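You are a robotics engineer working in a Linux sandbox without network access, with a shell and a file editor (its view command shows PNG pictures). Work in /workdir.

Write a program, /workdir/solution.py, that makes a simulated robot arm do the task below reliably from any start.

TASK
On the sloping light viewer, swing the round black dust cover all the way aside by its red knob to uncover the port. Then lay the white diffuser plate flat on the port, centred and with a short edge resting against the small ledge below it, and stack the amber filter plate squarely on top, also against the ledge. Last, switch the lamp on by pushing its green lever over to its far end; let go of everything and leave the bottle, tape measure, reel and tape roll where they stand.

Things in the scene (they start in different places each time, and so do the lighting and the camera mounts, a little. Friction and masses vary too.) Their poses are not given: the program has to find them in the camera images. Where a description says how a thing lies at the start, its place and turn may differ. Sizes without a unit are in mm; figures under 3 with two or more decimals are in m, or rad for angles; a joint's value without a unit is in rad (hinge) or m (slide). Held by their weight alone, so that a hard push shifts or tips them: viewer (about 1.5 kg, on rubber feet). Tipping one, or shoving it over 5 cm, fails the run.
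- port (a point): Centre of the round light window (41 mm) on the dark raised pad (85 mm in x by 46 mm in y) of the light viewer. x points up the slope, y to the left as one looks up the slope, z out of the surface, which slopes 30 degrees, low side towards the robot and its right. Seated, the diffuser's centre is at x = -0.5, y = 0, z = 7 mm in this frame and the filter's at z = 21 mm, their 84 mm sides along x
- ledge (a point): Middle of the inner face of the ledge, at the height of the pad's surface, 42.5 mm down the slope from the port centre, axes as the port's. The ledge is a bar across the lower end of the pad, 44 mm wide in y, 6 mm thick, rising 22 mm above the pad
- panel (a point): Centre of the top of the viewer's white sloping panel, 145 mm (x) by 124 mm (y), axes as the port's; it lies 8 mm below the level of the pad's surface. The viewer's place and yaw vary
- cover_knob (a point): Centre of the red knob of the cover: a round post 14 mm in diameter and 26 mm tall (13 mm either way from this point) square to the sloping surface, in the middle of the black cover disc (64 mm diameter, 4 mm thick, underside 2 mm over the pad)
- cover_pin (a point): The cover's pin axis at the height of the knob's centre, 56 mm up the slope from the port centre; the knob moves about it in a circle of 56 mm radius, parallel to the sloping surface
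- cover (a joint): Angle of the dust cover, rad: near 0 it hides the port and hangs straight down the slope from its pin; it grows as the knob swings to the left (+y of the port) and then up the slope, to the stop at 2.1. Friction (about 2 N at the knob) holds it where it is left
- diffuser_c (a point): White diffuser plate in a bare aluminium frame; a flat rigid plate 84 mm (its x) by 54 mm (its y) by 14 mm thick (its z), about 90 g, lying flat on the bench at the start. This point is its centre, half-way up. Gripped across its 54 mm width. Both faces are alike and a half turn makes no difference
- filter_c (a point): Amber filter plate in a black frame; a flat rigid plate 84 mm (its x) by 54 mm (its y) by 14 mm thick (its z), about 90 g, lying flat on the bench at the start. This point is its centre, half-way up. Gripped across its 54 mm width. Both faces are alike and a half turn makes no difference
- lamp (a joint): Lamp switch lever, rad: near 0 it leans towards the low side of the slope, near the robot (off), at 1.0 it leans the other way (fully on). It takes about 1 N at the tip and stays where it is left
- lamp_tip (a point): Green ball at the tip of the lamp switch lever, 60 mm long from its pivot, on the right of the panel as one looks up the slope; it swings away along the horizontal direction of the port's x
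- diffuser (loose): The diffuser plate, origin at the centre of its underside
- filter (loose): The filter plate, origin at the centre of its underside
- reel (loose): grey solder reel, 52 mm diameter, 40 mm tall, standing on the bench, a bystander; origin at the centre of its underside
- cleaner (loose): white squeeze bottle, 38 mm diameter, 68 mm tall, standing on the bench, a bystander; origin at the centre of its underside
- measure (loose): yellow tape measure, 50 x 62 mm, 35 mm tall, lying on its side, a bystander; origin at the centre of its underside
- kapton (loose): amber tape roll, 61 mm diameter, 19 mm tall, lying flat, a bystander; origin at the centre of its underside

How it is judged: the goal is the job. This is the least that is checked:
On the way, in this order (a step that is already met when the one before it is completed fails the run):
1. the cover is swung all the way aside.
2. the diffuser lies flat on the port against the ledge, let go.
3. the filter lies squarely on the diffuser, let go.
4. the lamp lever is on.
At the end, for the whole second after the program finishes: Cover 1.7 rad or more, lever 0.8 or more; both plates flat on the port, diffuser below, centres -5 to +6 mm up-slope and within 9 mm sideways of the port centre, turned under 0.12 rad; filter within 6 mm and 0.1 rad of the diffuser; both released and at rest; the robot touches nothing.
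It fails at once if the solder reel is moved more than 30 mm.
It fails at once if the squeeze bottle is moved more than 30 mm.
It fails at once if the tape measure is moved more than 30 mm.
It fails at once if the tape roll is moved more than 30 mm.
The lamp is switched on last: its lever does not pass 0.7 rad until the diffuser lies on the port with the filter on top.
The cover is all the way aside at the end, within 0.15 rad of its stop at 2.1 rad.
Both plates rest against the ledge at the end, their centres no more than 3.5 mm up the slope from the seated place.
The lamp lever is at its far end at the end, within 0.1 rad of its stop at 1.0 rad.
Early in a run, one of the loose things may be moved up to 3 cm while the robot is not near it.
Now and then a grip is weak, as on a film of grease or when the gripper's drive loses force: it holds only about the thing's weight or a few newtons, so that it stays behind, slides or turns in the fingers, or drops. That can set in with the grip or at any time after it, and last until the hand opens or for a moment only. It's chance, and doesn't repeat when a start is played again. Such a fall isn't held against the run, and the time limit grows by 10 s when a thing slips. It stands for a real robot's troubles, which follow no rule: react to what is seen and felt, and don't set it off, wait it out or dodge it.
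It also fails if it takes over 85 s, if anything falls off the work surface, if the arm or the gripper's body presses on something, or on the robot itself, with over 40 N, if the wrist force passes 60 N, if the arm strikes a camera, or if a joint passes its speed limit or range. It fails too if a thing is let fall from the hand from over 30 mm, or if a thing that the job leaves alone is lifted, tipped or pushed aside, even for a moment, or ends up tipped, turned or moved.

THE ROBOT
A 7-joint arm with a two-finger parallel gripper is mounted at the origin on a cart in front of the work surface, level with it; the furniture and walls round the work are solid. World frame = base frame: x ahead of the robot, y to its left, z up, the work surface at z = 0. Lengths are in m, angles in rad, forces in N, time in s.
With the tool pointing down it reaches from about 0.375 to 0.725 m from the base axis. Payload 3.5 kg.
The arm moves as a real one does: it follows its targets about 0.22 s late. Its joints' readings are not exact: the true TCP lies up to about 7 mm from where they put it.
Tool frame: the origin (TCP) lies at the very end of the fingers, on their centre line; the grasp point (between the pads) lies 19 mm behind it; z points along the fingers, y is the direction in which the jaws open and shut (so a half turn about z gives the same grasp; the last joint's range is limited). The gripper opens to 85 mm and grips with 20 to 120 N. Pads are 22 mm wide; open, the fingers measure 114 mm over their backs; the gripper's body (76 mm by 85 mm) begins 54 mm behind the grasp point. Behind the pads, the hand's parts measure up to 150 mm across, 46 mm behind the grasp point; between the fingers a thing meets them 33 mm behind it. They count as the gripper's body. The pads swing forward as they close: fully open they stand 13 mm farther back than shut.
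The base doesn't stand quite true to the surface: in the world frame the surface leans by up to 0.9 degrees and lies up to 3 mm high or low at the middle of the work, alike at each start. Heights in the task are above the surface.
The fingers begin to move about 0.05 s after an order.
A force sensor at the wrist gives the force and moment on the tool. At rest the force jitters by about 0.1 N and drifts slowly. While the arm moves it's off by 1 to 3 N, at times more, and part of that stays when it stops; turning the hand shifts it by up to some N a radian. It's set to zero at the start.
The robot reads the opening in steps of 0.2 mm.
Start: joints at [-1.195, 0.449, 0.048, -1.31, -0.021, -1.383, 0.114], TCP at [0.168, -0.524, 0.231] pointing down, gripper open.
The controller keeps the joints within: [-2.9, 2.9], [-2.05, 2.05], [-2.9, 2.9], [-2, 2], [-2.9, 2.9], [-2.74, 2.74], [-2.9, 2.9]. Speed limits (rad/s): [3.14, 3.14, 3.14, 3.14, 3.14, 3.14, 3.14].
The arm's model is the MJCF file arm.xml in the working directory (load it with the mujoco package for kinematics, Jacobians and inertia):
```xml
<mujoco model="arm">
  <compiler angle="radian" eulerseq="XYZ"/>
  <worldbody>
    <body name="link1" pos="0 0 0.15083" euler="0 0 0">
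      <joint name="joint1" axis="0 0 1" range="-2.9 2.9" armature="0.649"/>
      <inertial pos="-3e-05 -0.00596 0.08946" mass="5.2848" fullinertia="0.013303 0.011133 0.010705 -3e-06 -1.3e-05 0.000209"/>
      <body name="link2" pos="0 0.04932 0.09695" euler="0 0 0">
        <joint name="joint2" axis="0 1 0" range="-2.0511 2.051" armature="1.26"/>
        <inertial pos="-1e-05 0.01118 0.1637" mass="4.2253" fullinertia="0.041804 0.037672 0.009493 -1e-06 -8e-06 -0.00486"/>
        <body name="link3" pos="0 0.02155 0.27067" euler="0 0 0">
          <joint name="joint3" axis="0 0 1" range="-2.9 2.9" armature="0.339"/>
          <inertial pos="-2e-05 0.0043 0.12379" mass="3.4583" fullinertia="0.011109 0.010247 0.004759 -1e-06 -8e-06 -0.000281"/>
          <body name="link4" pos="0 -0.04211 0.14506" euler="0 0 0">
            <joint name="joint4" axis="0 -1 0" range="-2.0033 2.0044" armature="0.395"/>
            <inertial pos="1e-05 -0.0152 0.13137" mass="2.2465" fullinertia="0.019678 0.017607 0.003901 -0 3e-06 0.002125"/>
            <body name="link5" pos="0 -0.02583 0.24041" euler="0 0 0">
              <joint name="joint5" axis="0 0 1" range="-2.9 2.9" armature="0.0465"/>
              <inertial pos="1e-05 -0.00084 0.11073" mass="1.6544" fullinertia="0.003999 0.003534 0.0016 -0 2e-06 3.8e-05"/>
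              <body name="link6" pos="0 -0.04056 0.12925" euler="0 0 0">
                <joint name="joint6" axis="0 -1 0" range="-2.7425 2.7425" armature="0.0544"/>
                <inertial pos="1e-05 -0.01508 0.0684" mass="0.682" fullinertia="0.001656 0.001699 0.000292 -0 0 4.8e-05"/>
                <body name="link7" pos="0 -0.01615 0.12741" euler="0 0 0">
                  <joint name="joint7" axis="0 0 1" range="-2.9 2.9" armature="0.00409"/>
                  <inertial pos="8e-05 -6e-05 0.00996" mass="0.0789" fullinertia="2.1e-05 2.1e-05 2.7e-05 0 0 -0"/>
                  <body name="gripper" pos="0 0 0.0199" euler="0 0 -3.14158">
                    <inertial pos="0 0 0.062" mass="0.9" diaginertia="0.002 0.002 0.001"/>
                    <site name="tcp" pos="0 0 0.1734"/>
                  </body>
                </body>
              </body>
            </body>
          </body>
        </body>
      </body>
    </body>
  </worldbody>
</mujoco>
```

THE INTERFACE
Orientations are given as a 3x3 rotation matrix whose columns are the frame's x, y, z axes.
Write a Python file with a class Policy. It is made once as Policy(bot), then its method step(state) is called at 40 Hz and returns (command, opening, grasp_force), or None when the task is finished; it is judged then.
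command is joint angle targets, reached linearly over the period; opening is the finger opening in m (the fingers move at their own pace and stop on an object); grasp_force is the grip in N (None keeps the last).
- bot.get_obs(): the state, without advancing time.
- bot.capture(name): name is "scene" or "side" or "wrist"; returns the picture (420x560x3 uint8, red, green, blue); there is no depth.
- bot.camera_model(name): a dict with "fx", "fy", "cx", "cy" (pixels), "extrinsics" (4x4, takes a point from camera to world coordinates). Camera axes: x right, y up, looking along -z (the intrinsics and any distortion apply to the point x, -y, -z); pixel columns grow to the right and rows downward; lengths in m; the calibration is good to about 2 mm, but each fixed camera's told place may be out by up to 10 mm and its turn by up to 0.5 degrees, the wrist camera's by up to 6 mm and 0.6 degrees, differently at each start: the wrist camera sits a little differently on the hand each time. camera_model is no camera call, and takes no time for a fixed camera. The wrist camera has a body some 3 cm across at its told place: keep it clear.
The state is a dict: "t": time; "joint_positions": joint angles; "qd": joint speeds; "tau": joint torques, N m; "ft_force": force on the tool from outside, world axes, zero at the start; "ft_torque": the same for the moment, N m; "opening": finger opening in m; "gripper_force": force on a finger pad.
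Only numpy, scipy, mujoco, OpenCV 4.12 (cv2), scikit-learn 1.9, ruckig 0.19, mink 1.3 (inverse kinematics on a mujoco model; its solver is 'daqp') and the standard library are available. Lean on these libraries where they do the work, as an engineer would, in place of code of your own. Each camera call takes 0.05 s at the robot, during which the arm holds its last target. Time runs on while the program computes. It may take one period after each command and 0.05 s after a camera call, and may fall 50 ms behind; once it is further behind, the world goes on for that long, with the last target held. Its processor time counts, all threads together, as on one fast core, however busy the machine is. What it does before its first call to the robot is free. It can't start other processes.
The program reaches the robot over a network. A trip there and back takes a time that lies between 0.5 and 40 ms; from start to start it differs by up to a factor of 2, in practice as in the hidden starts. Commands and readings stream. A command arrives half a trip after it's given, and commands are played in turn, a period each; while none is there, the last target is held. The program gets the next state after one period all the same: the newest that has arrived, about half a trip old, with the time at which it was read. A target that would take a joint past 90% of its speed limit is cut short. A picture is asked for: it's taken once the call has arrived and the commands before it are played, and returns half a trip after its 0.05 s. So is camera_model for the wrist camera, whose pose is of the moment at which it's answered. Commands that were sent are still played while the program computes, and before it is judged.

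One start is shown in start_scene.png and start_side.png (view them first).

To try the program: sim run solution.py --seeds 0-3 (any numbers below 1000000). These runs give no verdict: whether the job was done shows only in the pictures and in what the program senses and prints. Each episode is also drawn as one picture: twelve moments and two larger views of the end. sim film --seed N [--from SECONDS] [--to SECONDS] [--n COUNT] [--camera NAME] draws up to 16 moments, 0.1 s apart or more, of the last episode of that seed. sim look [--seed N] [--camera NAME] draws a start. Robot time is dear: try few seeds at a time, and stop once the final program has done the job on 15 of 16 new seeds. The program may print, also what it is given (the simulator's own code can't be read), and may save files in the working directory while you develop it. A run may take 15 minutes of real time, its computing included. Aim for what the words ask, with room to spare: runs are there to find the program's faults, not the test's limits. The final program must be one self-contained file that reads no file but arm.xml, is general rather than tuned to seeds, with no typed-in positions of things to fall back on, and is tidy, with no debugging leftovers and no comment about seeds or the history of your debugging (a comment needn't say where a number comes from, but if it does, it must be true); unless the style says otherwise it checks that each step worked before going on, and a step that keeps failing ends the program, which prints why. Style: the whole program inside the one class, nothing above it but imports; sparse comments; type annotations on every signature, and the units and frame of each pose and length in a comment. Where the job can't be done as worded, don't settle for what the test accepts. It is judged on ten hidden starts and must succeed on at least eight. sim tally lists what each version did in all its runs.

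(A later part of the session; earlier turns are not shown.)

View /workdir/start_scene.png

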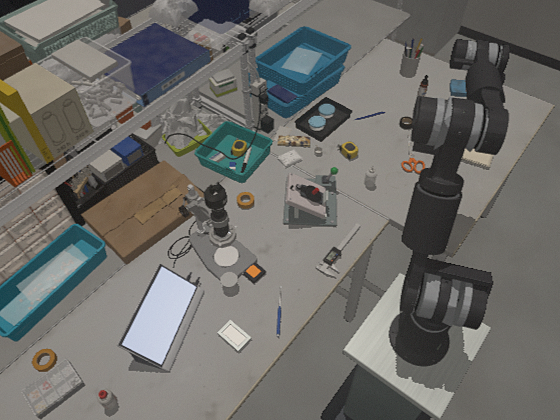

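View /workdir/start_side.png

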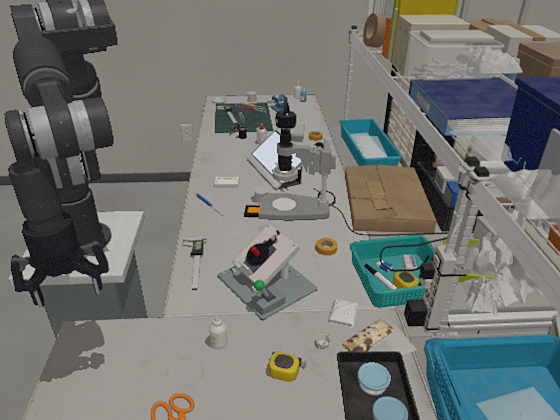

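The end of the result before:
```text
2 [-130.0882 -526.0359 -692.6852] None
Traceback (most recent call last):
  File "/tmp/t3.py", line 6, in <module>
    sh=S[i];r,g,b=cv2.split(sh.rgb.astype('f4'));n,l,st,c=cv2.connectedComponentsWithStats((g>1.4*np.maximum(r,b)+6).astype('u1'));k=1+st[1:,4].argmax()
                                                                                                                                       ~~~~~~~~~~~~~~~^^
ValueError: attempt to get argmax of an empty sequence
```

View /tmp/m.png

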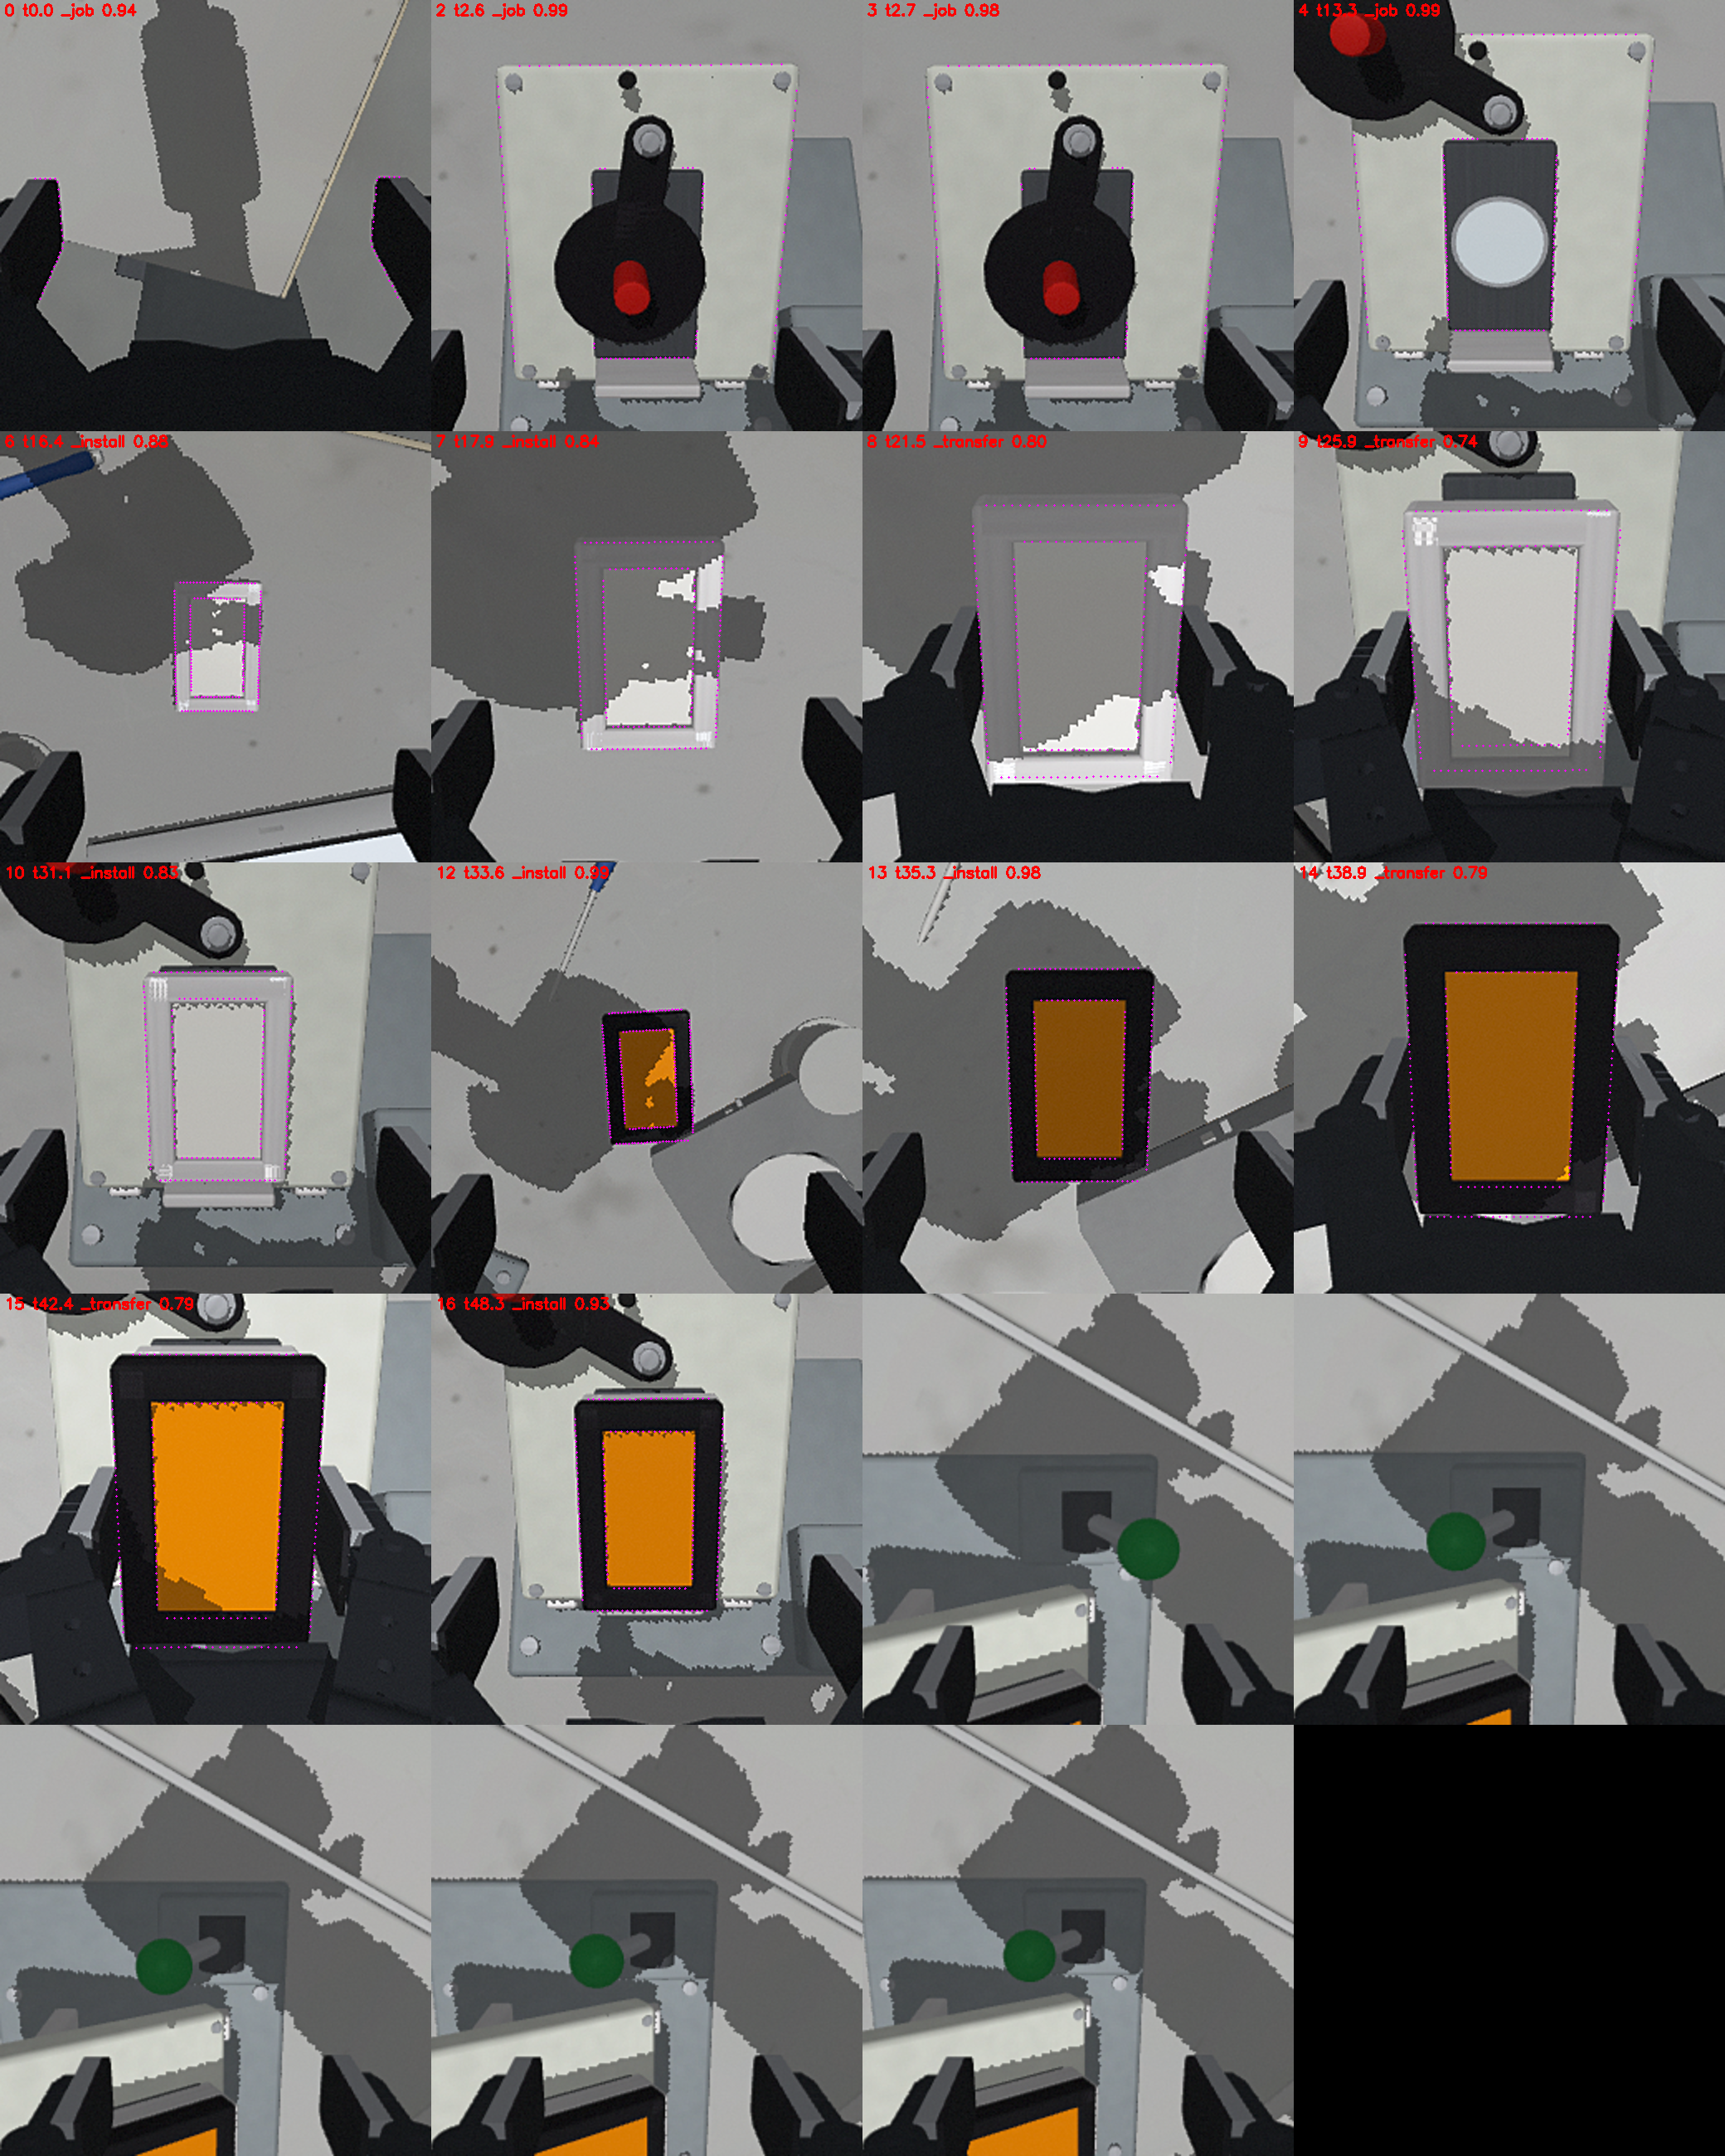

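```bash
cd /workdir; sed -i 's/\[2,4\]+list/list/' /tmp/t3.py; python /tmp/t3.py && cp /tmp/m.png /tmp/m2.png
```

View /tmp/m2.png

```text
17 [-70.6606 -99.3996   4.6052] -0.02013227286867958
18 [-17.5605 -99.8274   3.3765] 0.873077255702355
19 [-17.5524 -99.9436   3.3535] 0.8735646115679143
20 [-17.4663 -99.764    2.3985] 0.8740763803068963
21 [-17.3945 -99.7211   1.7608] 0.874884457407323
8.33 [-1.8 -0.6  1.7] [86.6 47.7 14.3] [87.  47.7 14.1] 0.0281
8.41 [-1.8 -0.3  1.8] [86.7 47.7 14.2] [87.2 47.5 14.1] 0.0281
8.48 [-1.7 -0.3  2. ] [86.8 47.7 14.2] [87.5 47.3 14.1] 0.0281
8.56 [-1.6 -0.3  1.6] [87.  47.7 14.1] [87.7 47.1 14.1] 0.0281
8.63 [-2.  -0.5  1.4] [87.2 47.5 14.1] [88.  47.  14.1] 0.0281
8.71 [-1.8 -0.5  2. ] [87.4 47.4 14.1] [88.2 46.8 14.1] 0.0281
8.78 [-1.5 -0.2  1.6] [87.6 47.2 14.1] [88.4 46.6 14.1] 0.0281
8.86 [-1.9 -0.1  1.7] [87.9 47.1 14.1] [88.7 46.4 14.1] 0.0281
8.93 [-2.   0.2  2.2] [88.1 46.9 14.1] [88.9 46.2 14.1] 0.0281
9.01 [-1.7 -0.   2.1] [88.4 46.7 14.1] [89.2 46.1 14.1] 0.0281
9.08 [-2.   0.1  2.3] [88.6 46.6 14.1] [89.4 45.9 14.1] 0.0281
9.16 [-1.5  0.1  2. ] [88.8 46.4 14.1] [89.6 45.7 14.1] 0.0281
9.23 [-1.8  0.2  2.1] [89.1 46.2 14.1] [89.9 45.5 14.1] 0.0281
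9.31 [-1.7 -0.1  2.3] [89.3 46.  14.1] [90.1 45.3 14.1] 0.0281
9.38 [-1.4  0.3  2. ] [89.6 45.8 14.1] [90.3 45.1 14.1] 0.0281
9.46 [-1.6  0.3  2.3] [89.8 45.7 14.1] [90.6 45.  14.1] 0.0281
9.53 [-1.6  0.1  1.8] [90.  45.5 14.1] [90.8 44.8 14.1] 0.0281
9.61 [-1.3  0.   2.3] [90.3 45.3 14.1] [91.1 44.6 14.1] 0.0281
9.68 [-1.5  0.1  2.2] [90.5 45.1 14.1] [91.3 44.4 14.1] 0.0281
9.76 [-2.1  0.4  2.5] [90.6 45.  14.1] [91.5 44.2 14.1] 0.0281
9.83 [-2.8  1.   3.1] [90.6 44.9 14.1] [91.8 44.1 14.1] 0.0281
9.91 [-3.7  1.7  3.4] [90.7 44.8 14. ] [92.  43.9 14.1] 0.0281
9.98 [-4.5  2.3  3.8] [90.7 44.7 14. ] [92.3 43.7 14.1] 0.0281
10.06 [-4.5  2.7  4.1] [90.7 44.6 14. ] [90.6 44.7 14. ] 0.0281
10.13 [-4.2  1.6  2.6] [90.9 44.4 13.9] [88.5 46.  14. ] 0.0281
10.21 [-4.1  2.   2.8] [90.9 44.4 13.9] [85.5 47.8 14. ] 0.0281
10.28 [-1.7 -0.1  2.2] [90.8 44.6 13.8] [84.7 48.4 14. ] 0.0281
10.36 [ 0.3 -0.6  0.3] [89.8 45.8 13.2] [84.7 48.4 15.1] 0.0281
10.43 [ 0.4 -0.2 -0. ] [88.1 47.4 13. ] [84.7 48.3 20.2] 0.0281
10.51 [ 0.3 -0.1  0. ] [87.3 48.7 13.4] [84.8 48.3 29.5] 0.0281
10.58 [ 0.4 -0.4 -0.1] [87.4 49.3 15.6] [84.8 48.3 39.9] 0.0281
10.66 [ 1.1 -0.8 -0.2] [86.9 49.4 20.8] [84.8 48.3 46.6] 0.0281
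10.73 [ 0.3 -0.7  0.1] [85.8 48.5 28.4] [84.8 48.3 49. ] 0.0281
43.96 [-1.4 -0.1 -0.4] [ 3.6  0.5 16.6] [ 3.5  0.6 15.1] 0.0528
44.03 [-1.5 -0.4 -0.1] [ 3.6  0.5 16.2] [ 3.5  0.6 14.6] 0.0528
44.11 [-1.5 -0.3 -0.4] [ 3.6  0.5 15.7] [ 3.5  0.6 14.2] 0.0528
44.18 [-1.4 -0.2 -0.5] [ 3.6  0.6 15.3] [ 3.5  0.6 13.7] 0.0528
44.26 [-1.4 -0.2 -0.6] [ 3.6  0.6 14.8] [ 3.5  0.6 13.3] 0.0528
44.33 [-1.9 -0.1 -0.3] [ 3.5  0.6 14.4] [ 3.5  0.6 12.8] 0.0528
44.41 [-1.6  0.1  0.6] [ 3.6  0.5 13.9] [ 3.5  0.6 12.4] 0.0528
44.48 [-0.8  0.7  3.5] [ 3.6  0.5 13.6] [ 3.6  0.5 13.8] 0.0528
44.56 [-0.5  0.9  5.1] [ 3.4  0.2 13.5] [ 3.6  0.5 14.3] 0.0528
44.63 [-1.  -0.1  2.6] [ 3.  -0.2 13.7] [ 3.6  0.5 14.4] 0.0528
44.71 [-1.5 -0.1  0.6] [ 2.7 -0.6 13.9] [ 3.6  0.5 14.4] 0.0528
44.78 [-1.6  0.1  0.2] [ 2.6 -0.6 13.9] [ 3.6  0.5 14.4] 0.0528
44.86 [-1.8 -0.3  1.2] [ 2.8 -0.5 13.9] [ 3.6  0.5 14.4] 0.0528
44.93 [-1.8 -0.1  1.6] [ 2.9 -0.3 13.8] [ 3.6  0.5 14.4] 0.0528
45.01 [-1.9 -0.4  2.5] [ 3.  -0.2 13.7] [ 3.6  0.5 14.4] 0.0528
45.08 [-1.8 -0.3  2.6] [ 3.  -0.2 13.7] [ 3.6  0.5 14.4] 0.0528
45.16 [-1.9 -0.4  1.6] [ 3.1 -0.2 13.8] [ 3.6  0.5 14.4] 0.0528
45.23 [-2.2 -0.4  1.7] [ 3.5  0.1 13.8] [ 3.6  0.5 14.4] 0.0528
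45.31 [-1.8 -0.1  0.8] [ 3.7  0.3 13.9] [ 3.4  0.5 14.4] 0.0528
45.38 [-1.6 -0.4  0.3] [ 3.8  0.5 14. ] [ 3.1  0.5 14.4] 0.0528
45.46 [-1.6 -0.1  0. ] [ 3.9  0.6 14. ] [ 2.7  0.5 14.4] 0.0528
45.53 [-1.5 -0.3  0. ] [ 3.9  0.9 14. ] [ 2.3  0.5 14.4] 0.0528
45.61 [-1.7 -0.3  0.4] [ 3.7  1.1 14. ] [ 1.9  0.5 14.4] 0.0528
45.68 [-1.6 -0.1  0.5] [ 3.5  1.3 14. ] [ 1.6  0.5 14.4] 0.0528
45.76 [-1.3  0.   0.7] [ 3.2  1.4 13.9] [ 1.2  0.5 14.4] 0.0528
45.83 [-1.2 -0.4  0.6] [ 2.9  1.5 13.9] [ 0.8  0.5 14.4] 0.0528
45.91 [-1.1 -0.6  0.5] [ 2.6  1.6 14. ] [ 0.4  0.5 14.4] 0.0528
45.98 [-1.3 -0.2  0.2] [ 2.2  1.7 14. ] [ 0.1  0.5 14.4] 0.0528
46.06 [-1.3 -0.2  0.2] [ 1.9  1.9 14. ] [-0.3  0.5 14.4] 0.0528
46.13 [-1.4 -0.1 -0.2] [ 1.2  2.3 14.2] [-0.7  0.5 14.4] 0.0528
46.21 [-1.3 -0.2 -0.3] [ 0.7  2.3 14.3] [-1.1  0.5 14.4] 0.0528
46.28 [-1.3 -0.4 -0.4] [ 0.2  1.7 14.5] [-1.4  0.5 14.4] 0.0528
46.36 [-1.6  0.  -0.6] [-0.3  1.3 14.6] [-1.8  0.5 14.4] 0.0528
46.43 [-1.4  0.  -0.7] [-0.7  1.  14.7] [-2.2  0.5 14.4] 0.0528
46.51 [-1.5 -0.  -0.6] [-1.1  0.8 14.7] [-2.6  0.5 14.4] 0.0528
46.58 [ 0.2 -0.1 -0.3] [-1.2  0.7 14.8] [-2.9  0.5 14.4] 0.0528
46.66 [ 0.3  0.1 -0. ] [-1.2  0.6 14.8] [-3.3  0.5 14.4] 0.0528
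46.73 [ 0.4 -0.3  0.1] [-1.2  0.6 14.7] [-3.7  0.5 14.4] 0.0528
46.81 [1.9 0.1 0.3] [-1.2  0.5 14.7] [-1.2  0.5 14.7] 0.0528
46.88 [4.3 0.6 0.1] [-1.3  0.6 14.8] [-1.2  0.5 14.7] 0.0528
46.96 [-0.1 -0.1 -0.5] [-3.1  0.2 15. ] [-1.2  0.5 14.7] 0.0599
47.03 [-1.2  0.2  0.2] [-3.7 -0.2 15.3] [-1.2  0.5 16. ] 0.067
47.11 [-1.4 -0.   0.4] [-3.4 -0.2 15.3] [-1.3  0.5 21.3] 0.067
47.18 [-1.  -0.1 -0. ] [-3.1  0.  15.1] [-1.5  0.5 30. ] 0.067
47.26 [-0.4  0.2 -0.7] [-2.4  1.4 16.5] [-1.7  0.6 38.6] 0.067
47.33 [-0.6 -0.4 -0.1] [-2.4  1.8 21.2] [-1.8  0.6 43.7] 0.067
47.41 [-0.6  0.2  0.2] [-2.7  1.9 27.6] [-1.8  0.6 44.7] 0.067
47.48 [-1.3  0.   0.6] [-2.3  1.3 34. ] [-1.8  0.6 45.4] 0.067
47.56 [-1.2 -0.3  0.1] [-2.1  1.  38.6] [-1.6  0.6 49.5] 0.0738
56.62 [-1.4  3.1  8.5] [  -5.1 -101.1   11.6] [  -1.9 -100.     8.6] 0.04
56.7 [-1.6  3.   8.3] [  -5.2 -101.2   11.5] [  -1.8 -100.     8.3] 0.04
56.77 [-2.   2.5  8. ] [  -5.2 -101.4   11.4] [  -1.6 -100.     8.1] 0.04
56.85 [-2.2  2.8  7.8] [  -5.3 -101.5   11.3] [  -1.5 -100.     7.8] 0.04
56.92 [-1.7  3.9  9.5] [  -5.4 -101.7   11.2] [  -1.3 -100.     7.5] 0.04
57.0 [-2.1  3.7  9.5] [  -5.4 -101.9   11.1] [  -1.2 -100.     7.3] 0.04
57.08 [-2.2  3.5  8.5] [  -5.5 -102.1   11. ] [  -1. -100.    7.] 0.04
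57.15 [-2.2  4.8 10.5] [  -5.5 -102.2   10.9] [  -0.8 -100.     6.8] 0.04
57.23 [-2.4  3.6  9.8] [  -5.6 -102.4   10.8] [  -0.7 -100.     6.5] 0.04
57.3 [-2.8  4.7 11.8] [  -5.5 -102.4   10.7] [  -0.5 -100.     6.3] 0.04
57.38 [-2.8  5.  12.7] [  -5.5 -102.5   10.6] [  -6.  -102.4   10.9] 0.04
57.45 [-2.5  3.6  8.8] [  -5.7 -102.6   10.7] [  -8.8 -102.4   12.6] 0.04
57.52 [-2.1  3.4  8.3] [  -5.7 -102.7   10.7] [ -11.3 -102.4   14.1] 0.04
57.6 [-0.9  0.2  5.1] [  -6.1 -102.6   10.7] [ -11.5 -102.4   14.3] 0.04
57.67 [-1.3 -1.2  2.6] [  -6.6 -101.8   10. ] [ -10.4 -102.4   16.2] 0.04
57.75 [-0.   0.3 -0.1] [  -8.  -101.1   10.4] [  -7.1 -102.4   21.8] 0.04
57.83 [-0.2  0.3  0.1] [  -8.4 -101.5   12.1] [  -1.8 -102.3   30.7] 0.04
```

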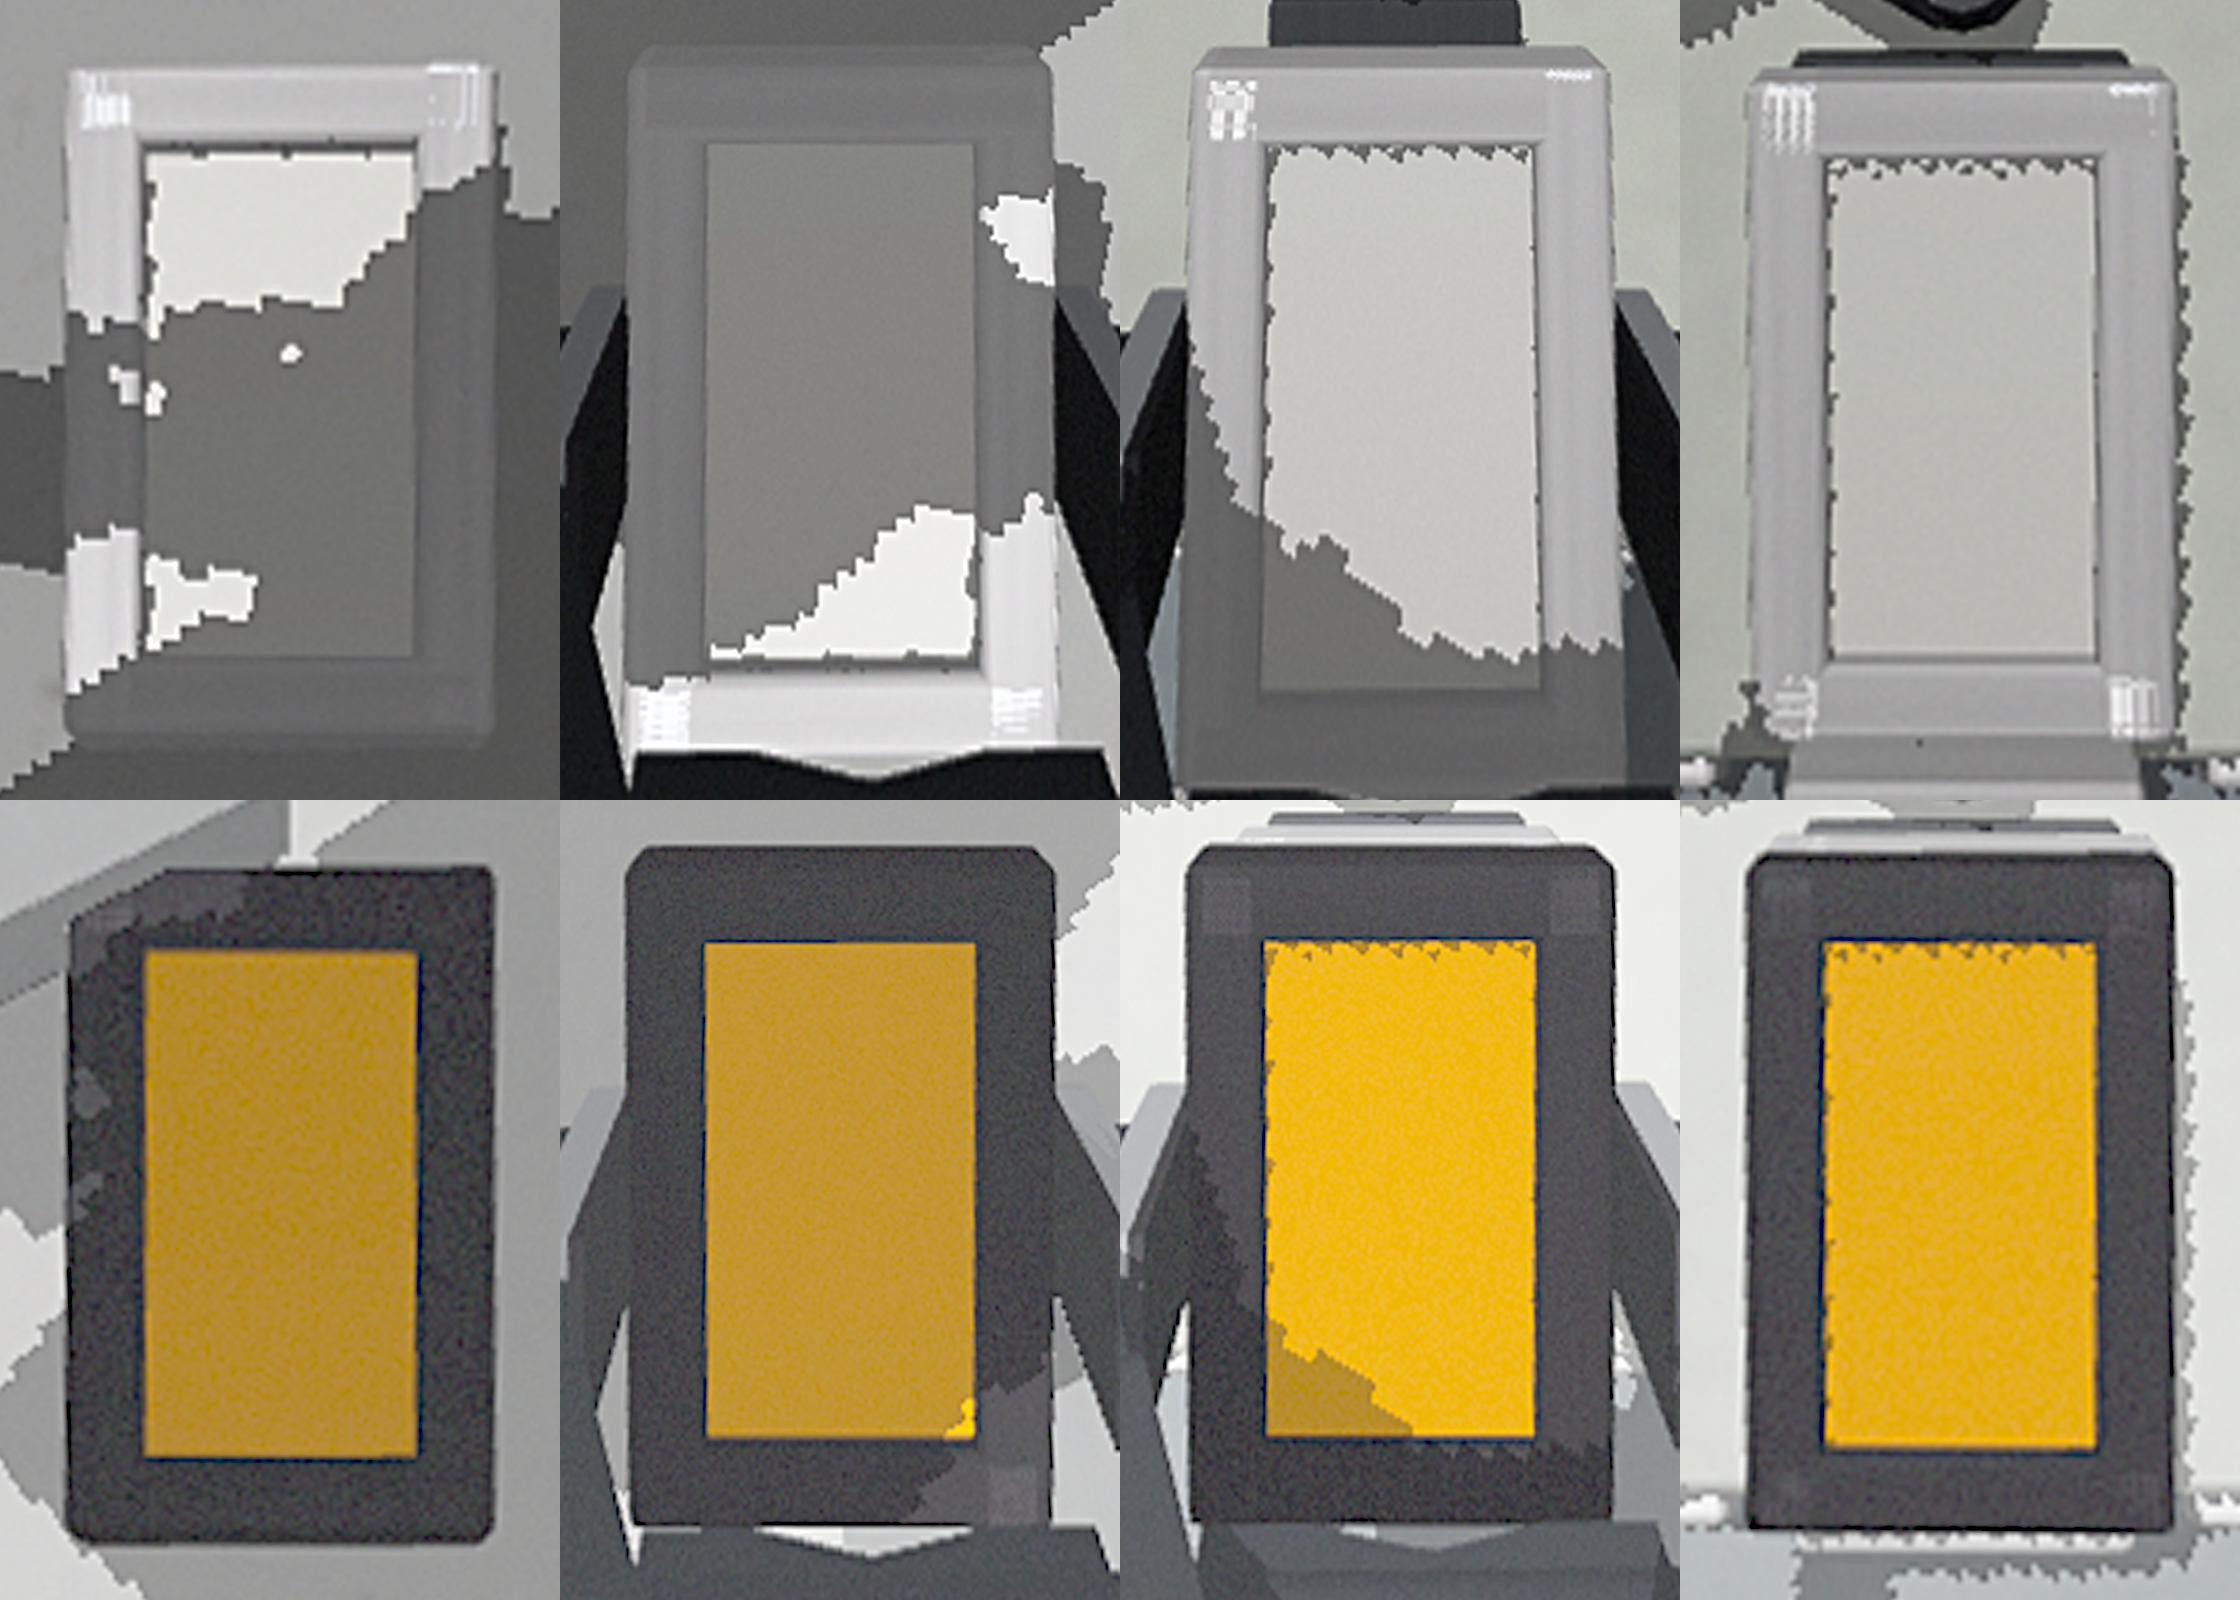

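```bash
cd /workdir; python - <<'E'
s=open('solution.py').read()
s=s.replace("(-0.040, -0.100, -0.042)","(-0.047, -0.100, -0.045)").replace("0.121, -2.085","0.121, -2.11")
s=s.replace("np.where(signs[:, 0], 0.1, 0.025)","np.where(signs[:, 0] < 0, 0.1, 0.025)")
open('solution.py','w').write(s)
E
cat > /tmp/t4.py <<'E'
import sys;sys.path[:0]=['/workdir/dev']
from off import *
import solution
from scipy.optimize import least_squares as LS
def spy(f,x,**k): r=LS(f,x,**k);spy.r=r;return r
solution.least_squares=spy
P=Off();d=pickle.load(open('data/r_2212025.pkl','rb'));S=[P.Shot(*s['shot']) for s in d['shots']];port=d['shots'][-1]['port']
def flat(i):
    T=max([f for f in d['fits'] if f['i']==i],key=lambda f:f['sup'])['T'].copy();z=-S[i].tool[:3,2];y=np.cross(z,T[:3,0]);y/=np.linalg.norm(y);T[:3,:3]=np.c_[np.cross(y,z),y,z];return T
def run(name,I,g,v=0):
    c=0
    for i in I:
        T=flat(i);eye=P._apply(np.linalg.inv(T),S[i].eye[:3,3])
        rim=P._outline(P.PLATE-g[0],-g[1],-.014+g[1],eye,-1) if name=='f' else P._outline(P.PLATE-g[0],-g[1],-g[1],eye,0)
        e=np.vstack([rim,P._outline(np.array([.064,.034])-g[2],-g[3],-g[4],eye,1)])
        T,s=P._fit(S[i],T,e,[.005,.005,.003,.001,.001,.03],4);c+=np.mean(spy.r.fun[:-6]**2)+.3*(1-s)
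        if v:print(i,round(s,2),xyz(T),(np.linalg.inv(S[i].tool)@T)[:3,3]*1e3,(np.linalg.inv(port)@T)[:3,3]*1e3)
    return c
for name,I in(('f',range(12,17)),('d',range(6,11))):
    g=np.array([.0004,.0005,0.0004,.0025,.0005]);b=run(name,I,g)
    for st in(.0005,.0003,.0002):
        for k in range(5):
            for sg in(1,-1):
                h=g.copy();h[k]+=sg*st;c=run(name,I,h)
                if c<b:b,g=c,h
    print(g*1e3,b);run(name,I,g,1)
E
python /tmp/t4.py
```

```text
[0.9 0.5 0.4 2.7 1.3] 0.43197185317555287
12 0.99 [484.076 109.295  17.113  -0.581   0.      0.001] [-17.1894   3.3926 172.9527] [  69.9412  232.1476 -110.9985]
13 0.98 [483.824 111.017  16.013  -0.58   -0.006  -0.001] [ 1.7774  1.2438 44.1328] [  69.929   233.7718 -112.2641]
14 0.79 [482.584 111.437  34.759   2.557   0.026   0.002] [  1.1933  -0.0569 -15.9126] [ 78.5456 234.7611 -95.5933]
15 0.79 [ 475.415 -160.878  126.501    0.511   -0.539    0.001] [  0.7964  -0.0321 -15.8277] [ 3.8785  0.7664 53.7217]
16 1.0 [ 482.555 -156.66   102.633    0.51    -0.524    0.001] [-0.2979 -0.2878 44.432 ] [-0.8805  0.9362 28.9065]
[1.4 0.2 0.9 2.  0.5] 0.6651832100804277
6 0.91 [430.057 323.275  16.788   0.194  -0.      0.   ] [-11.5372  -9.3182 173.2137] [ 119.4303  445.2326 -140.177 ]
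7 0.95 [428.557 324.586  14.781   0.197  -0.029   0.   ] [ 2.0529  1.384  43.4531] [ 117.8477  447.1073 -141.5822]
8 0.77 [427.012 324.119  34.91   -2.949   0.027   0.001] [  1.509   -0.0647 -16.837 ] [ 126.5506  447.4724 -123.3639]
9 0.76 [ 475.172 -161.502  128.019    0.509   -0.476    0.002] [  1.2296  -0.1056 -17.2626] [ 4.1906  0.342  55.2951]
10 0.89 [ 489.74  -153.05    94.392    0.508   -0.524    0.003] [ 2.19   -0.3472 41.7129] [ 1.9535  0.5666 17.7533]
```

```bash
cd /workdir; python - <<'E'
s=open('solution.py').read()
def rep(a,b,n=1):
    global s
    assert s.count(a)>=1,a
    s=s.replace(a,b)
def between(a,b,new):
    global s
    i=s.index(a);j=s.index(b,i);s=s[:i]+new+s[j:]
rep("np.array([0.0635, 0.0335])","np.array([0.0636, 0.0336])")
between("    def _fit_plate(","    def _search(",'''    def _fit_plate(self, shot: Shot, name: str, guess: np.ndarray, depth: float,
                   reach: int = 0) -> tuple[np.ndarray, float]:
        """World pose (m) of a plate near the guessed one, and its support.

        depth (m) is the doubt along its normal. It keeps the guessed tilt unless another fits clearly better.
        """
        def fit(start: np.ndarray, tilt: float) -> tuple[np.ndarray, float]:
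            eye = self._apply(np.linalg.inv(start), shot.eye[:3, 3])
            rim = self._outline(self.PLATE - 0.001, -0.0005, -0.0135, eye, -1 if name == "filter" else 0)
            pane = self._outline(self.PANE, -0.0025, -0.001, eye, 1)  # recessed, so its near edge is the frame's
            return self._fit(shot, start, np.vstack([rim, pane]), [0.005, 0.005, depth, tilt, tilt, 0.05], reach)

        flat = fit(guess, 0.0005)
        if flat[1] > 0.7:
            return flat
        tilted = max((fit(guess @ self._turn(y=pitch), 0.05) for pitch in (-0.2, 0.0, 0.2)), key=lambda fit: fit[1])
        return tilted if tilted[1] > flat[1] + 0.15 else flat

''')
rep("0.7 * len(edges)","0.6 * len(edges)")
between("        best, held = 0.5, None","        change = np.linalg.inv(expected)",'''        plate, support = self._fit_plate(shot, name, shot.tool @ expected, 0.0005, 14)
        if support < 0.5:
            return None
        held = np.linalg.inv(shot.tool) @ plate
''')
rep("pose, [0.005, 0.005, 0.005, 0.02, 0.02, 0.05], 0)\n                for plane","pose, 0.001)\n                for plane")
rep('''self._fit_plate(shot, name, pose, [0.005, 0.005, 0.003, 0.003, 0.003, 0.05], 0)
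                    for pose in''','''self._fit_plate(shot, name, pose, depth) for pose in''')
rep("def _inspect(self, name: str, guess: np.ndarray) -> Steps:","def _inspect(self, name: str, guess: np.ndarray, depth: float) -> Steps:")
rep('''from close above it; None if it is not there."""''','''from close above it; None if it is not there.

        depth (m) is the doubt about its height.
        """''')
rep("self._inspect(name, guess)","self._inspect(name, guess, 0.001)");rep("self._inspect(name, self.port @ seat)","self._inspect(name, self.port @ seat, 0.0002)")
between("            guess = self._guess_port(shot)\n","        raise self.Failure(\"the wrist",'''            offsets = self._blobs(shot, "red", self._knob(0.07))
            centred = guess @ self._shift(*min(offsets, key=np.linalg.norm, default=(0, 0)), 0)
            port, support = max((self._fit_port(shot, centred @ self._turn(z=yaw), 0.07) for yaw in (0, -0.07, 0.07)),
                                key=lambda fit: fit[1])
            if calibrated and support > 0.6:
                self.port = port
                return
''')
between("            yield from self._follow(knots, (near","            yield from self._move(self._here() @ self._shift(0, play",'''            jammed = self._guard(2 * force)
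            if (yield from self._follow(knots, (near - start) * arm / 0.05, 0.35, jammed)) or (yield from self._settle(jammed)):
                yield from self._halt()
            else:
                yield from self._probe(hand(stop + 0.004 / arm), 0.004, force)
''')
between("    def _probe(","    # ---- geometry",'''    def _guard(self, force: float, way: np.ndarray | None = None) -> Callable[[], bool]:
        """A test of whether the tool meets this much more force (N) than now, against a way (world) if given."""
        rest = np.mean(self.forces, axis=0)

        def blocked() -> bool:
            extra = (self.forces[-1] + self.forces[-2]) / 2 - rest
            if way is None:
                return np.linalg.norm(extra) > force
            return -extra @ way > force * np.linalg.norm(way) or np.linalg.norm(extra) > force + 8.0

        return blocked

    def _halt(self) -> Steps:
        """Takes the target back to where the arm is."""
        self.q = np.array(self.state["joint_positions"])
        yield from self._tick()

    def _probe(self, goal: np.ndarray, speed: float, force: float) -> Steps:
        """Moves straight towards a tool pose (world, m) and halts, True, if held back by this force (N)."""
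        blocked = self._guard(force, goal[:3, 3] - self._here()[:3, 3])
        if (yield from self._move(goal, speed, stop=blocked)) or (yield from self._settle(blocked)):
            yield from self._halt()
            return True
        return False

''')
open('solution.py','w').write(s)
E
cat > /tmp/t5.py <<'E'
import sys;sys.path[:0]=['/workdir/dev']
from off import *
P=Off();sh=pickle.load(open(glob.glob('data/sv_*')[0],'rb'))[0]
im=cv2.imread('data/s_015.png');s=P.load(dict(sh[0],im=im[...,::-1].copy()))
print(P._blobs(s,'red',P._shift(0,0,.096)),P._blobs(s,'green',P._shift(0,0,.089)));print(im[172:184,336:348,::-1].reshape(12,-1)[:, 6:30])
for f in sorted(glob.glob('data/s_*')):
    im=cv2.imread(f)[...,::-1].astype('f4');r,g,b=cv2.split(im);o=[]
    for m in(r>2.3*np.maximum(g,b)+10,g>1.4*np.maximum(r,b)+6):
        n,l,st,c=cv2.connectedComponentsWithStats(m[155:235,275:360].astype('u1'));o.append(st[1:,4].max(initial=0))
    print(o[0],o[1],end=' | ')
E
python /tmp/t5.py; sim run dev/rec.py --seeds 1-3
```

```text
[array([1.162 , 0.2431]), array([0.5243, 0.6445])] [array([ 1.195 , -0.6592]), array([ 0.4561, -0.3336])]
[[169 167 161 169 166 161 169 165 161 167 166 158 169 168 161 170 165 159 174 169 163 174 171 166]
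 [168 164 160 168 166 159 171 165 162 172 167 161 170 163 160 175 171 166 173 170 165 176 172 167]
 [172 166 162 175 167 164 172 169 164 172 168 163 171 166 163 172 164 161 175 168 165 178 175 172]
 [171 166 163 174 169 166 141 154 138  83 139  93 106 147 110 160 165 154 181 175 172 142 135 134]
 [137 144 132  72 117  76  55 129  67  56 142  73  62 150  77  68 150  82 146 164 142 144 136 135]
 [ 97 119  96  52 113  63  64 136  76  78 161  93  81 172  99  73 162  90  71 138  80  84 101  85]
 [ 76 102  78  58 110  63  68 129  76  75 150  86  84 167 100  73 158  90  66 147  80  62 104  65]
 [ 75 100  75  55 100  61  62 120  70  69 137  81  70 138  79  65 135  75  65 133  76  65  96  69]
 [ 82  97  82  51  82  53  58 101  64  61 114  67  61 116  71  58 117  68  62 108  68  78  88  78]
 [114 115 111  60  77  61  56  85  56  50  86  55  55  93  60  73 100  72  89 100  87 105 100  99]
 [ 92  89  92  76  80  77  75  87  75  80  92  80  95 109  93 163 161 154 189 182 180 183 178 173]
 [ 88  85  86  88  88  89 150 144 142 189 184 179 186 179 175 181 177 171 176 171 167 171 169 164]]
8 33 | 34 35 | 7 30 | 37 36 | 21 22 | 37 34 | 5 34 | 35 36 | 16 31 | 34 38 | 17 32 | 21 36 | 25 36 | 18 31 | 21 32 | 35 39 | 38 37 | 35 36 | 7 25 | 34 35 | 32 37 | 33 37 | 25 32 | 17 26 | 9 26 | 37 34 | 18 35 | 34 33 | 8 21 | 32 35 | 34 33 | 13 32 | 11 28 | 37 37 | 33 36 | 8 33 | 21 32 | 36 37 | 33 33 | 26 34 | 32 33 | 30 33 | 30 37 | seed 1: ran (72.83 s, 5.39 s of it while the program computed)
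  peaks (forces smoothed over 0.04 s; joint_speed as a share of its limit): {'wrist_N': 36.83, 'joint_speed': 0.66}
  printed:
       probe t=4.3-5.5 v=0.04 hit=False went 30.0 of 30.0
       probe t=8.9-10.5 v=0.004 hit=True went 4.0 of 8.1
     13.7 s: cover aside at 2.08 rad
       probe t=19.3-20.5 v=0.025 hit=False went 20.0 of 20.0
       hold t=21.7 (array([  0.26,  -0.21, -15.11]), np.float64(0.0), np.float64(-0.003)) sup 0.76 F 42.0 0.053
       hold t=25.2 (array([  2.74,  -0.14, -16.03]), np.float64(-0.0), np.float64(0.001)) sup 0.85 F 42.0 0.053
       probe t=26.3-27.5 v=0.006 hit=True went 4.6 of 8.0
       probe t=28.5-29.9 v=0.005 hit=True went 3.3 of 9.0
       probe t=32.7-33.9 v=0.025 hit=False went 20.0 of 20.0
       hold t=35.1 None sup 0.66 F 42.8 0.0528
     35.1 s: the diffuser is not held firmly; putting it back
       probe t=35.4-37.0 v=0.015 hit=False went 20.0 of 20.0
       probe t=42.7-43.9 v=0.025 hit=False went 20.0 of 20.0
       hold t=45.2 None sup 0.49 F 43.0 0.0528
     45.2 s: the diffuser is not held firmly; putting it back
       probe t=45.5-47.1 v=0.015 hit=False went 20.0 of 20.0
       probe t=52.8-54.0 v=0.025 hit=False went 20.0 of 20.0
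       hold t=55.3 None sup 0.48 F 42.8 0.0528
     55.3 s: the diffuser is not held firmly; putting it back
       probe t=55.5-57.3 v=0.015 hit=False went 20.0 of 20.0
       probe t=63.0-64.2 v=0.025 hit=False went 20.0 of 20.0
       hold t=65.6 (array([  3.56,  -0.13, -13.11]), np.float64(0.0), np.float64(-0.002)) sup 0.54 F 42.1 0.0526
       hold t=66.5 (array([  7.56,  -0.15, -12.28]), np.float64(0.0), np.float64(0.001)) sup 0.72 F 42.1 0.0526
       probe t=68.2-68.5 v=0.006 hit=True went 6.8 of 8.0
       probe t=68.8-69.6 v=0.005 hit=True went 0.2 of 9.0
     71.1 s: giving up: the diffuser could not be seated
       data/r_2215166.pkl mount [2.65 2.54 3.16] port [ 560.66 -120.41   79.85] 0.84 supports [0.98, 0.58, 0.98, 0.9, 0.91, 0.9, 0.88, 0.9, 0.96, 0.7, 0.69, 0.69, 0.71, 0.85, 0.65, 0.7, 0.63, 0.55, 0.76, 0.85, 0.73, 0.74, 0.57, 0.83, 0.72, 0.66, 0.49, 0.59, 0.59, 0.47, 0.43, 0.49, 0.43, 0.35, 0.81, 0.23, 0.25, 0.21, 0.23, 0.37, 0.57, 0.42, 0.52, 0.22, 0.2, 0.25, 0.21, 0.68, 0.65, 0.81, 0.65, 0.75, 0.61, 0.91, 0.65, 0.49, 0.53, 0.48, 0.61, 0.47, 0.42, 0.43, 0.41, 0.4, 0.76, 0.17, 0.16, 0.17, 0.21, 0.32, 0.48, 0.44, 0.45, 0.26, 0.18, 0.23, 0.25, 0.68, 0.63, 0.77, 0.67, 0.74, 0.65, 0.88, 0.66, 0.48, 0.59, 0.65, 0.64, 0.48, 0.44, 0.43, 0.45, 0.35, 0.84, 0.22, 0.15, 0.2, 0.22, 0.34, 0.52, 0.42, 0.54, 0.4, 0.4, 0.45, 0.33, 0.71, 0.64, 0.66, 0.68, 0.65, 0.59, 0.6, 0.64, 0.54, 0.72, 0.31, 0.33, 0.33, 0.28, 0.21, 0.34, 0.35, 0.29]
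seed 2: ran (65.6 s, 1.96 s of it while the program computed)
  peaks (forces smoothed over 0.04 s; joint_speed as a share of its limit): {'wrist_N': 16.61, 'joint_speed': 0.66}
  printed:
       probe t=3.8-5.0 v=0.04 hit=False went 30.0 of 30.0
       probe t=8.6-10.3 v=0.004 hit=True went 4.8 of 8.1
     13.6 s: cover aside at 2.09 rad
       probe t=19.4-20.6 v=0.025 hit=False went 20.0 of 20.0
       hold t=21.8 (array([  0.46,  -0.06, -14.33]), np.float64(0.0), np.float64(0.002)) sup 0.88 F 44.6 0.0528
       hold t=25.6 (array([  0.13,  -0.04, -14.44]), np.float64(0.0), np.float64(0.001)) sup 0.87 F 44.6 0.0528
       probe t=26.6-27.3 v=0.006 hit=True went 2.2 of 8.0
       probe t=28.1-29.5 v=0.005 hit=True went 3.7 of 9.0
     31.0 s: diffuser seated at [-0.9 -0.1 14. ] mm, turned -0.006 rad
       probe t=37.2-38.4 v=0.025 hit=False went 20.0 of 20.0
       hold t=39.6 (array([  0.63,  -0.02, -13.31]), np.float64(0.0), np.float64(-0.0)) sup 1.0 F 43.3 0.0528
       hold t=42.7 (array([  0.29,   0.01, -12.91]), np.float64(0.0), np.float64(-0.0)) sup 1.0 F 43.3 0.0528
       probe t=43.6-44.2 v=0.006 hit=True went 2.0 of 8.0
       probe t=45.1-46.5 v=0.005 hit=True went 3.9 of 9.0
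     47.9 s: filter seated at [-1.2 -0.7 28.3] mm, turned -0.001 rad
       probe t=52.0-53.2 v=0.04 hit=False went 30.0 of 30.0
       probe t=57.3-58.5 v=0.04 hit=False went 30.0 of 30.0
       probe t=60.4-62.2 v=0.004 hit=True went 5.3 of 8.0
     64.2 s: lamp on, lever at 0.99 rad
       data/r_2214863.pkl mount [ 4.79 -2.34  1.65] port [ 554.59 -165.83   78.58] 0.54 supports [0.98, 0.98, 0.96, 0.98, 0.98, 0.96, 0.96, 0.92, 0.86, 0.7, 0.63, 0.7, 0.65, 0.94, 0.56, 0.57, 0.59, 0.4, 0.88, 0.87, 0.9, 0.8, 1.0, 0.68, 0.66, 0.72, 0.8, 1.0, 0.64, 0.63, 0.62, 1.0, 1.0, 1.0, 0.98, 0.66, 0.56, 0.65, 0.62]
seed 3: ran (61.09 s, 1.95 s of it while the program computed)
  peaks (forces smoothed over 0.04 s; joint_speed as a share of its limit): {'wrist_N': 15.38, 'joint_speed': 0.68}
  printed:
       probe t=3.8-5.0 v=0.04 hit=False went 30.0 of 30.0
       probe t=8.6-10.3 v=0.004 hit=True went 4.8 of 8.1
     13.4 s: cover aside at 2.09 rad
       probe t=19.6-20.8 v=0.025 hit=False went 20.0 of 20.0
       hold t=21.9 (array([  2.53,  -0.07, -15.31]), np.float64(0.0), np.float64(-0.0)) sup 0.88 F 44.8 0.053
       hold t=25.6 (array([  2.11,  -0.04, -16.02]), np.float64(0.0), np.float64(0.001)) sup 0.87 F 44.9 0.053
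       probe t=26.7-27.7 v=0.006 hit=True went 3.6 of 8.0
       probe t=28.6-29.9 v=0.005 hit=True went 3.2 of 9.0
     31.4 s: diffuser seated at [-0.3  0.2 14.1] mm, turned -0.001 rad
       probe t=37.6-38.8 v=0.025 hit=False went 20.0 of 20.0
       hold t=40.0 (array([  0.4 ,  -0.  , -13.38]), np.float64(0.0), np.float64(-0.001)) sup 0.82 F 43.3 0.0528
       hold t=43.4 (array([  0.25,  -0.05, -12.87]), np.float64(0.0), np.float64(0.001)) sup 0.9 F 43.3 0.0528
       probe t=44.3-45.1 v=0.006 hit=True went 2.4 of 8.0
       probe t=46.0-47.3 v=0.005 hit=True went 3.0 of 9.0
     48.8 s: filter seated at [-0.7  0.6 28.1] mm, turned 0.002 rad
       probe t=52.4-53.6 v=0.04 hit=False went 30.0 of 30.0
       probe t=55.7-57.6 v=0.004 hit=True went 5.4 of 8.0
     59.6 s: lamp on, lever at 1.01 rad
       data/r_2214784.pkl mount [ 0.   -1.62  4.74] port [ 484.89 -168.26   77.82] 0.71 supports [0.56, 0.56, 0.98, 0.98, 0.95, 0.96, 0.96, 0.98, 0.95, 0.3, 0.34, 0.33, 0.33, 0.85, 0.69, 0.66, 0.7, 0.6, 0.88, 0.87, 0.85, 0.59, 0.71, 0.67, 0.64, 1.0, 0.71, 0.99, 0.65, 0.67, 0.66, 0.99, 0.82, 0.9, 0.99, 0.64, 0.6, 0.63, 0.59]
seed 1 drawn, picture: /workdir/pics/film_7_1.png
seed 2 drawn, picture: /workdir/pics/film_7_2.png
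seed 3 drawn, picture: /workdir/pics/film_7_3.png
3 run
```

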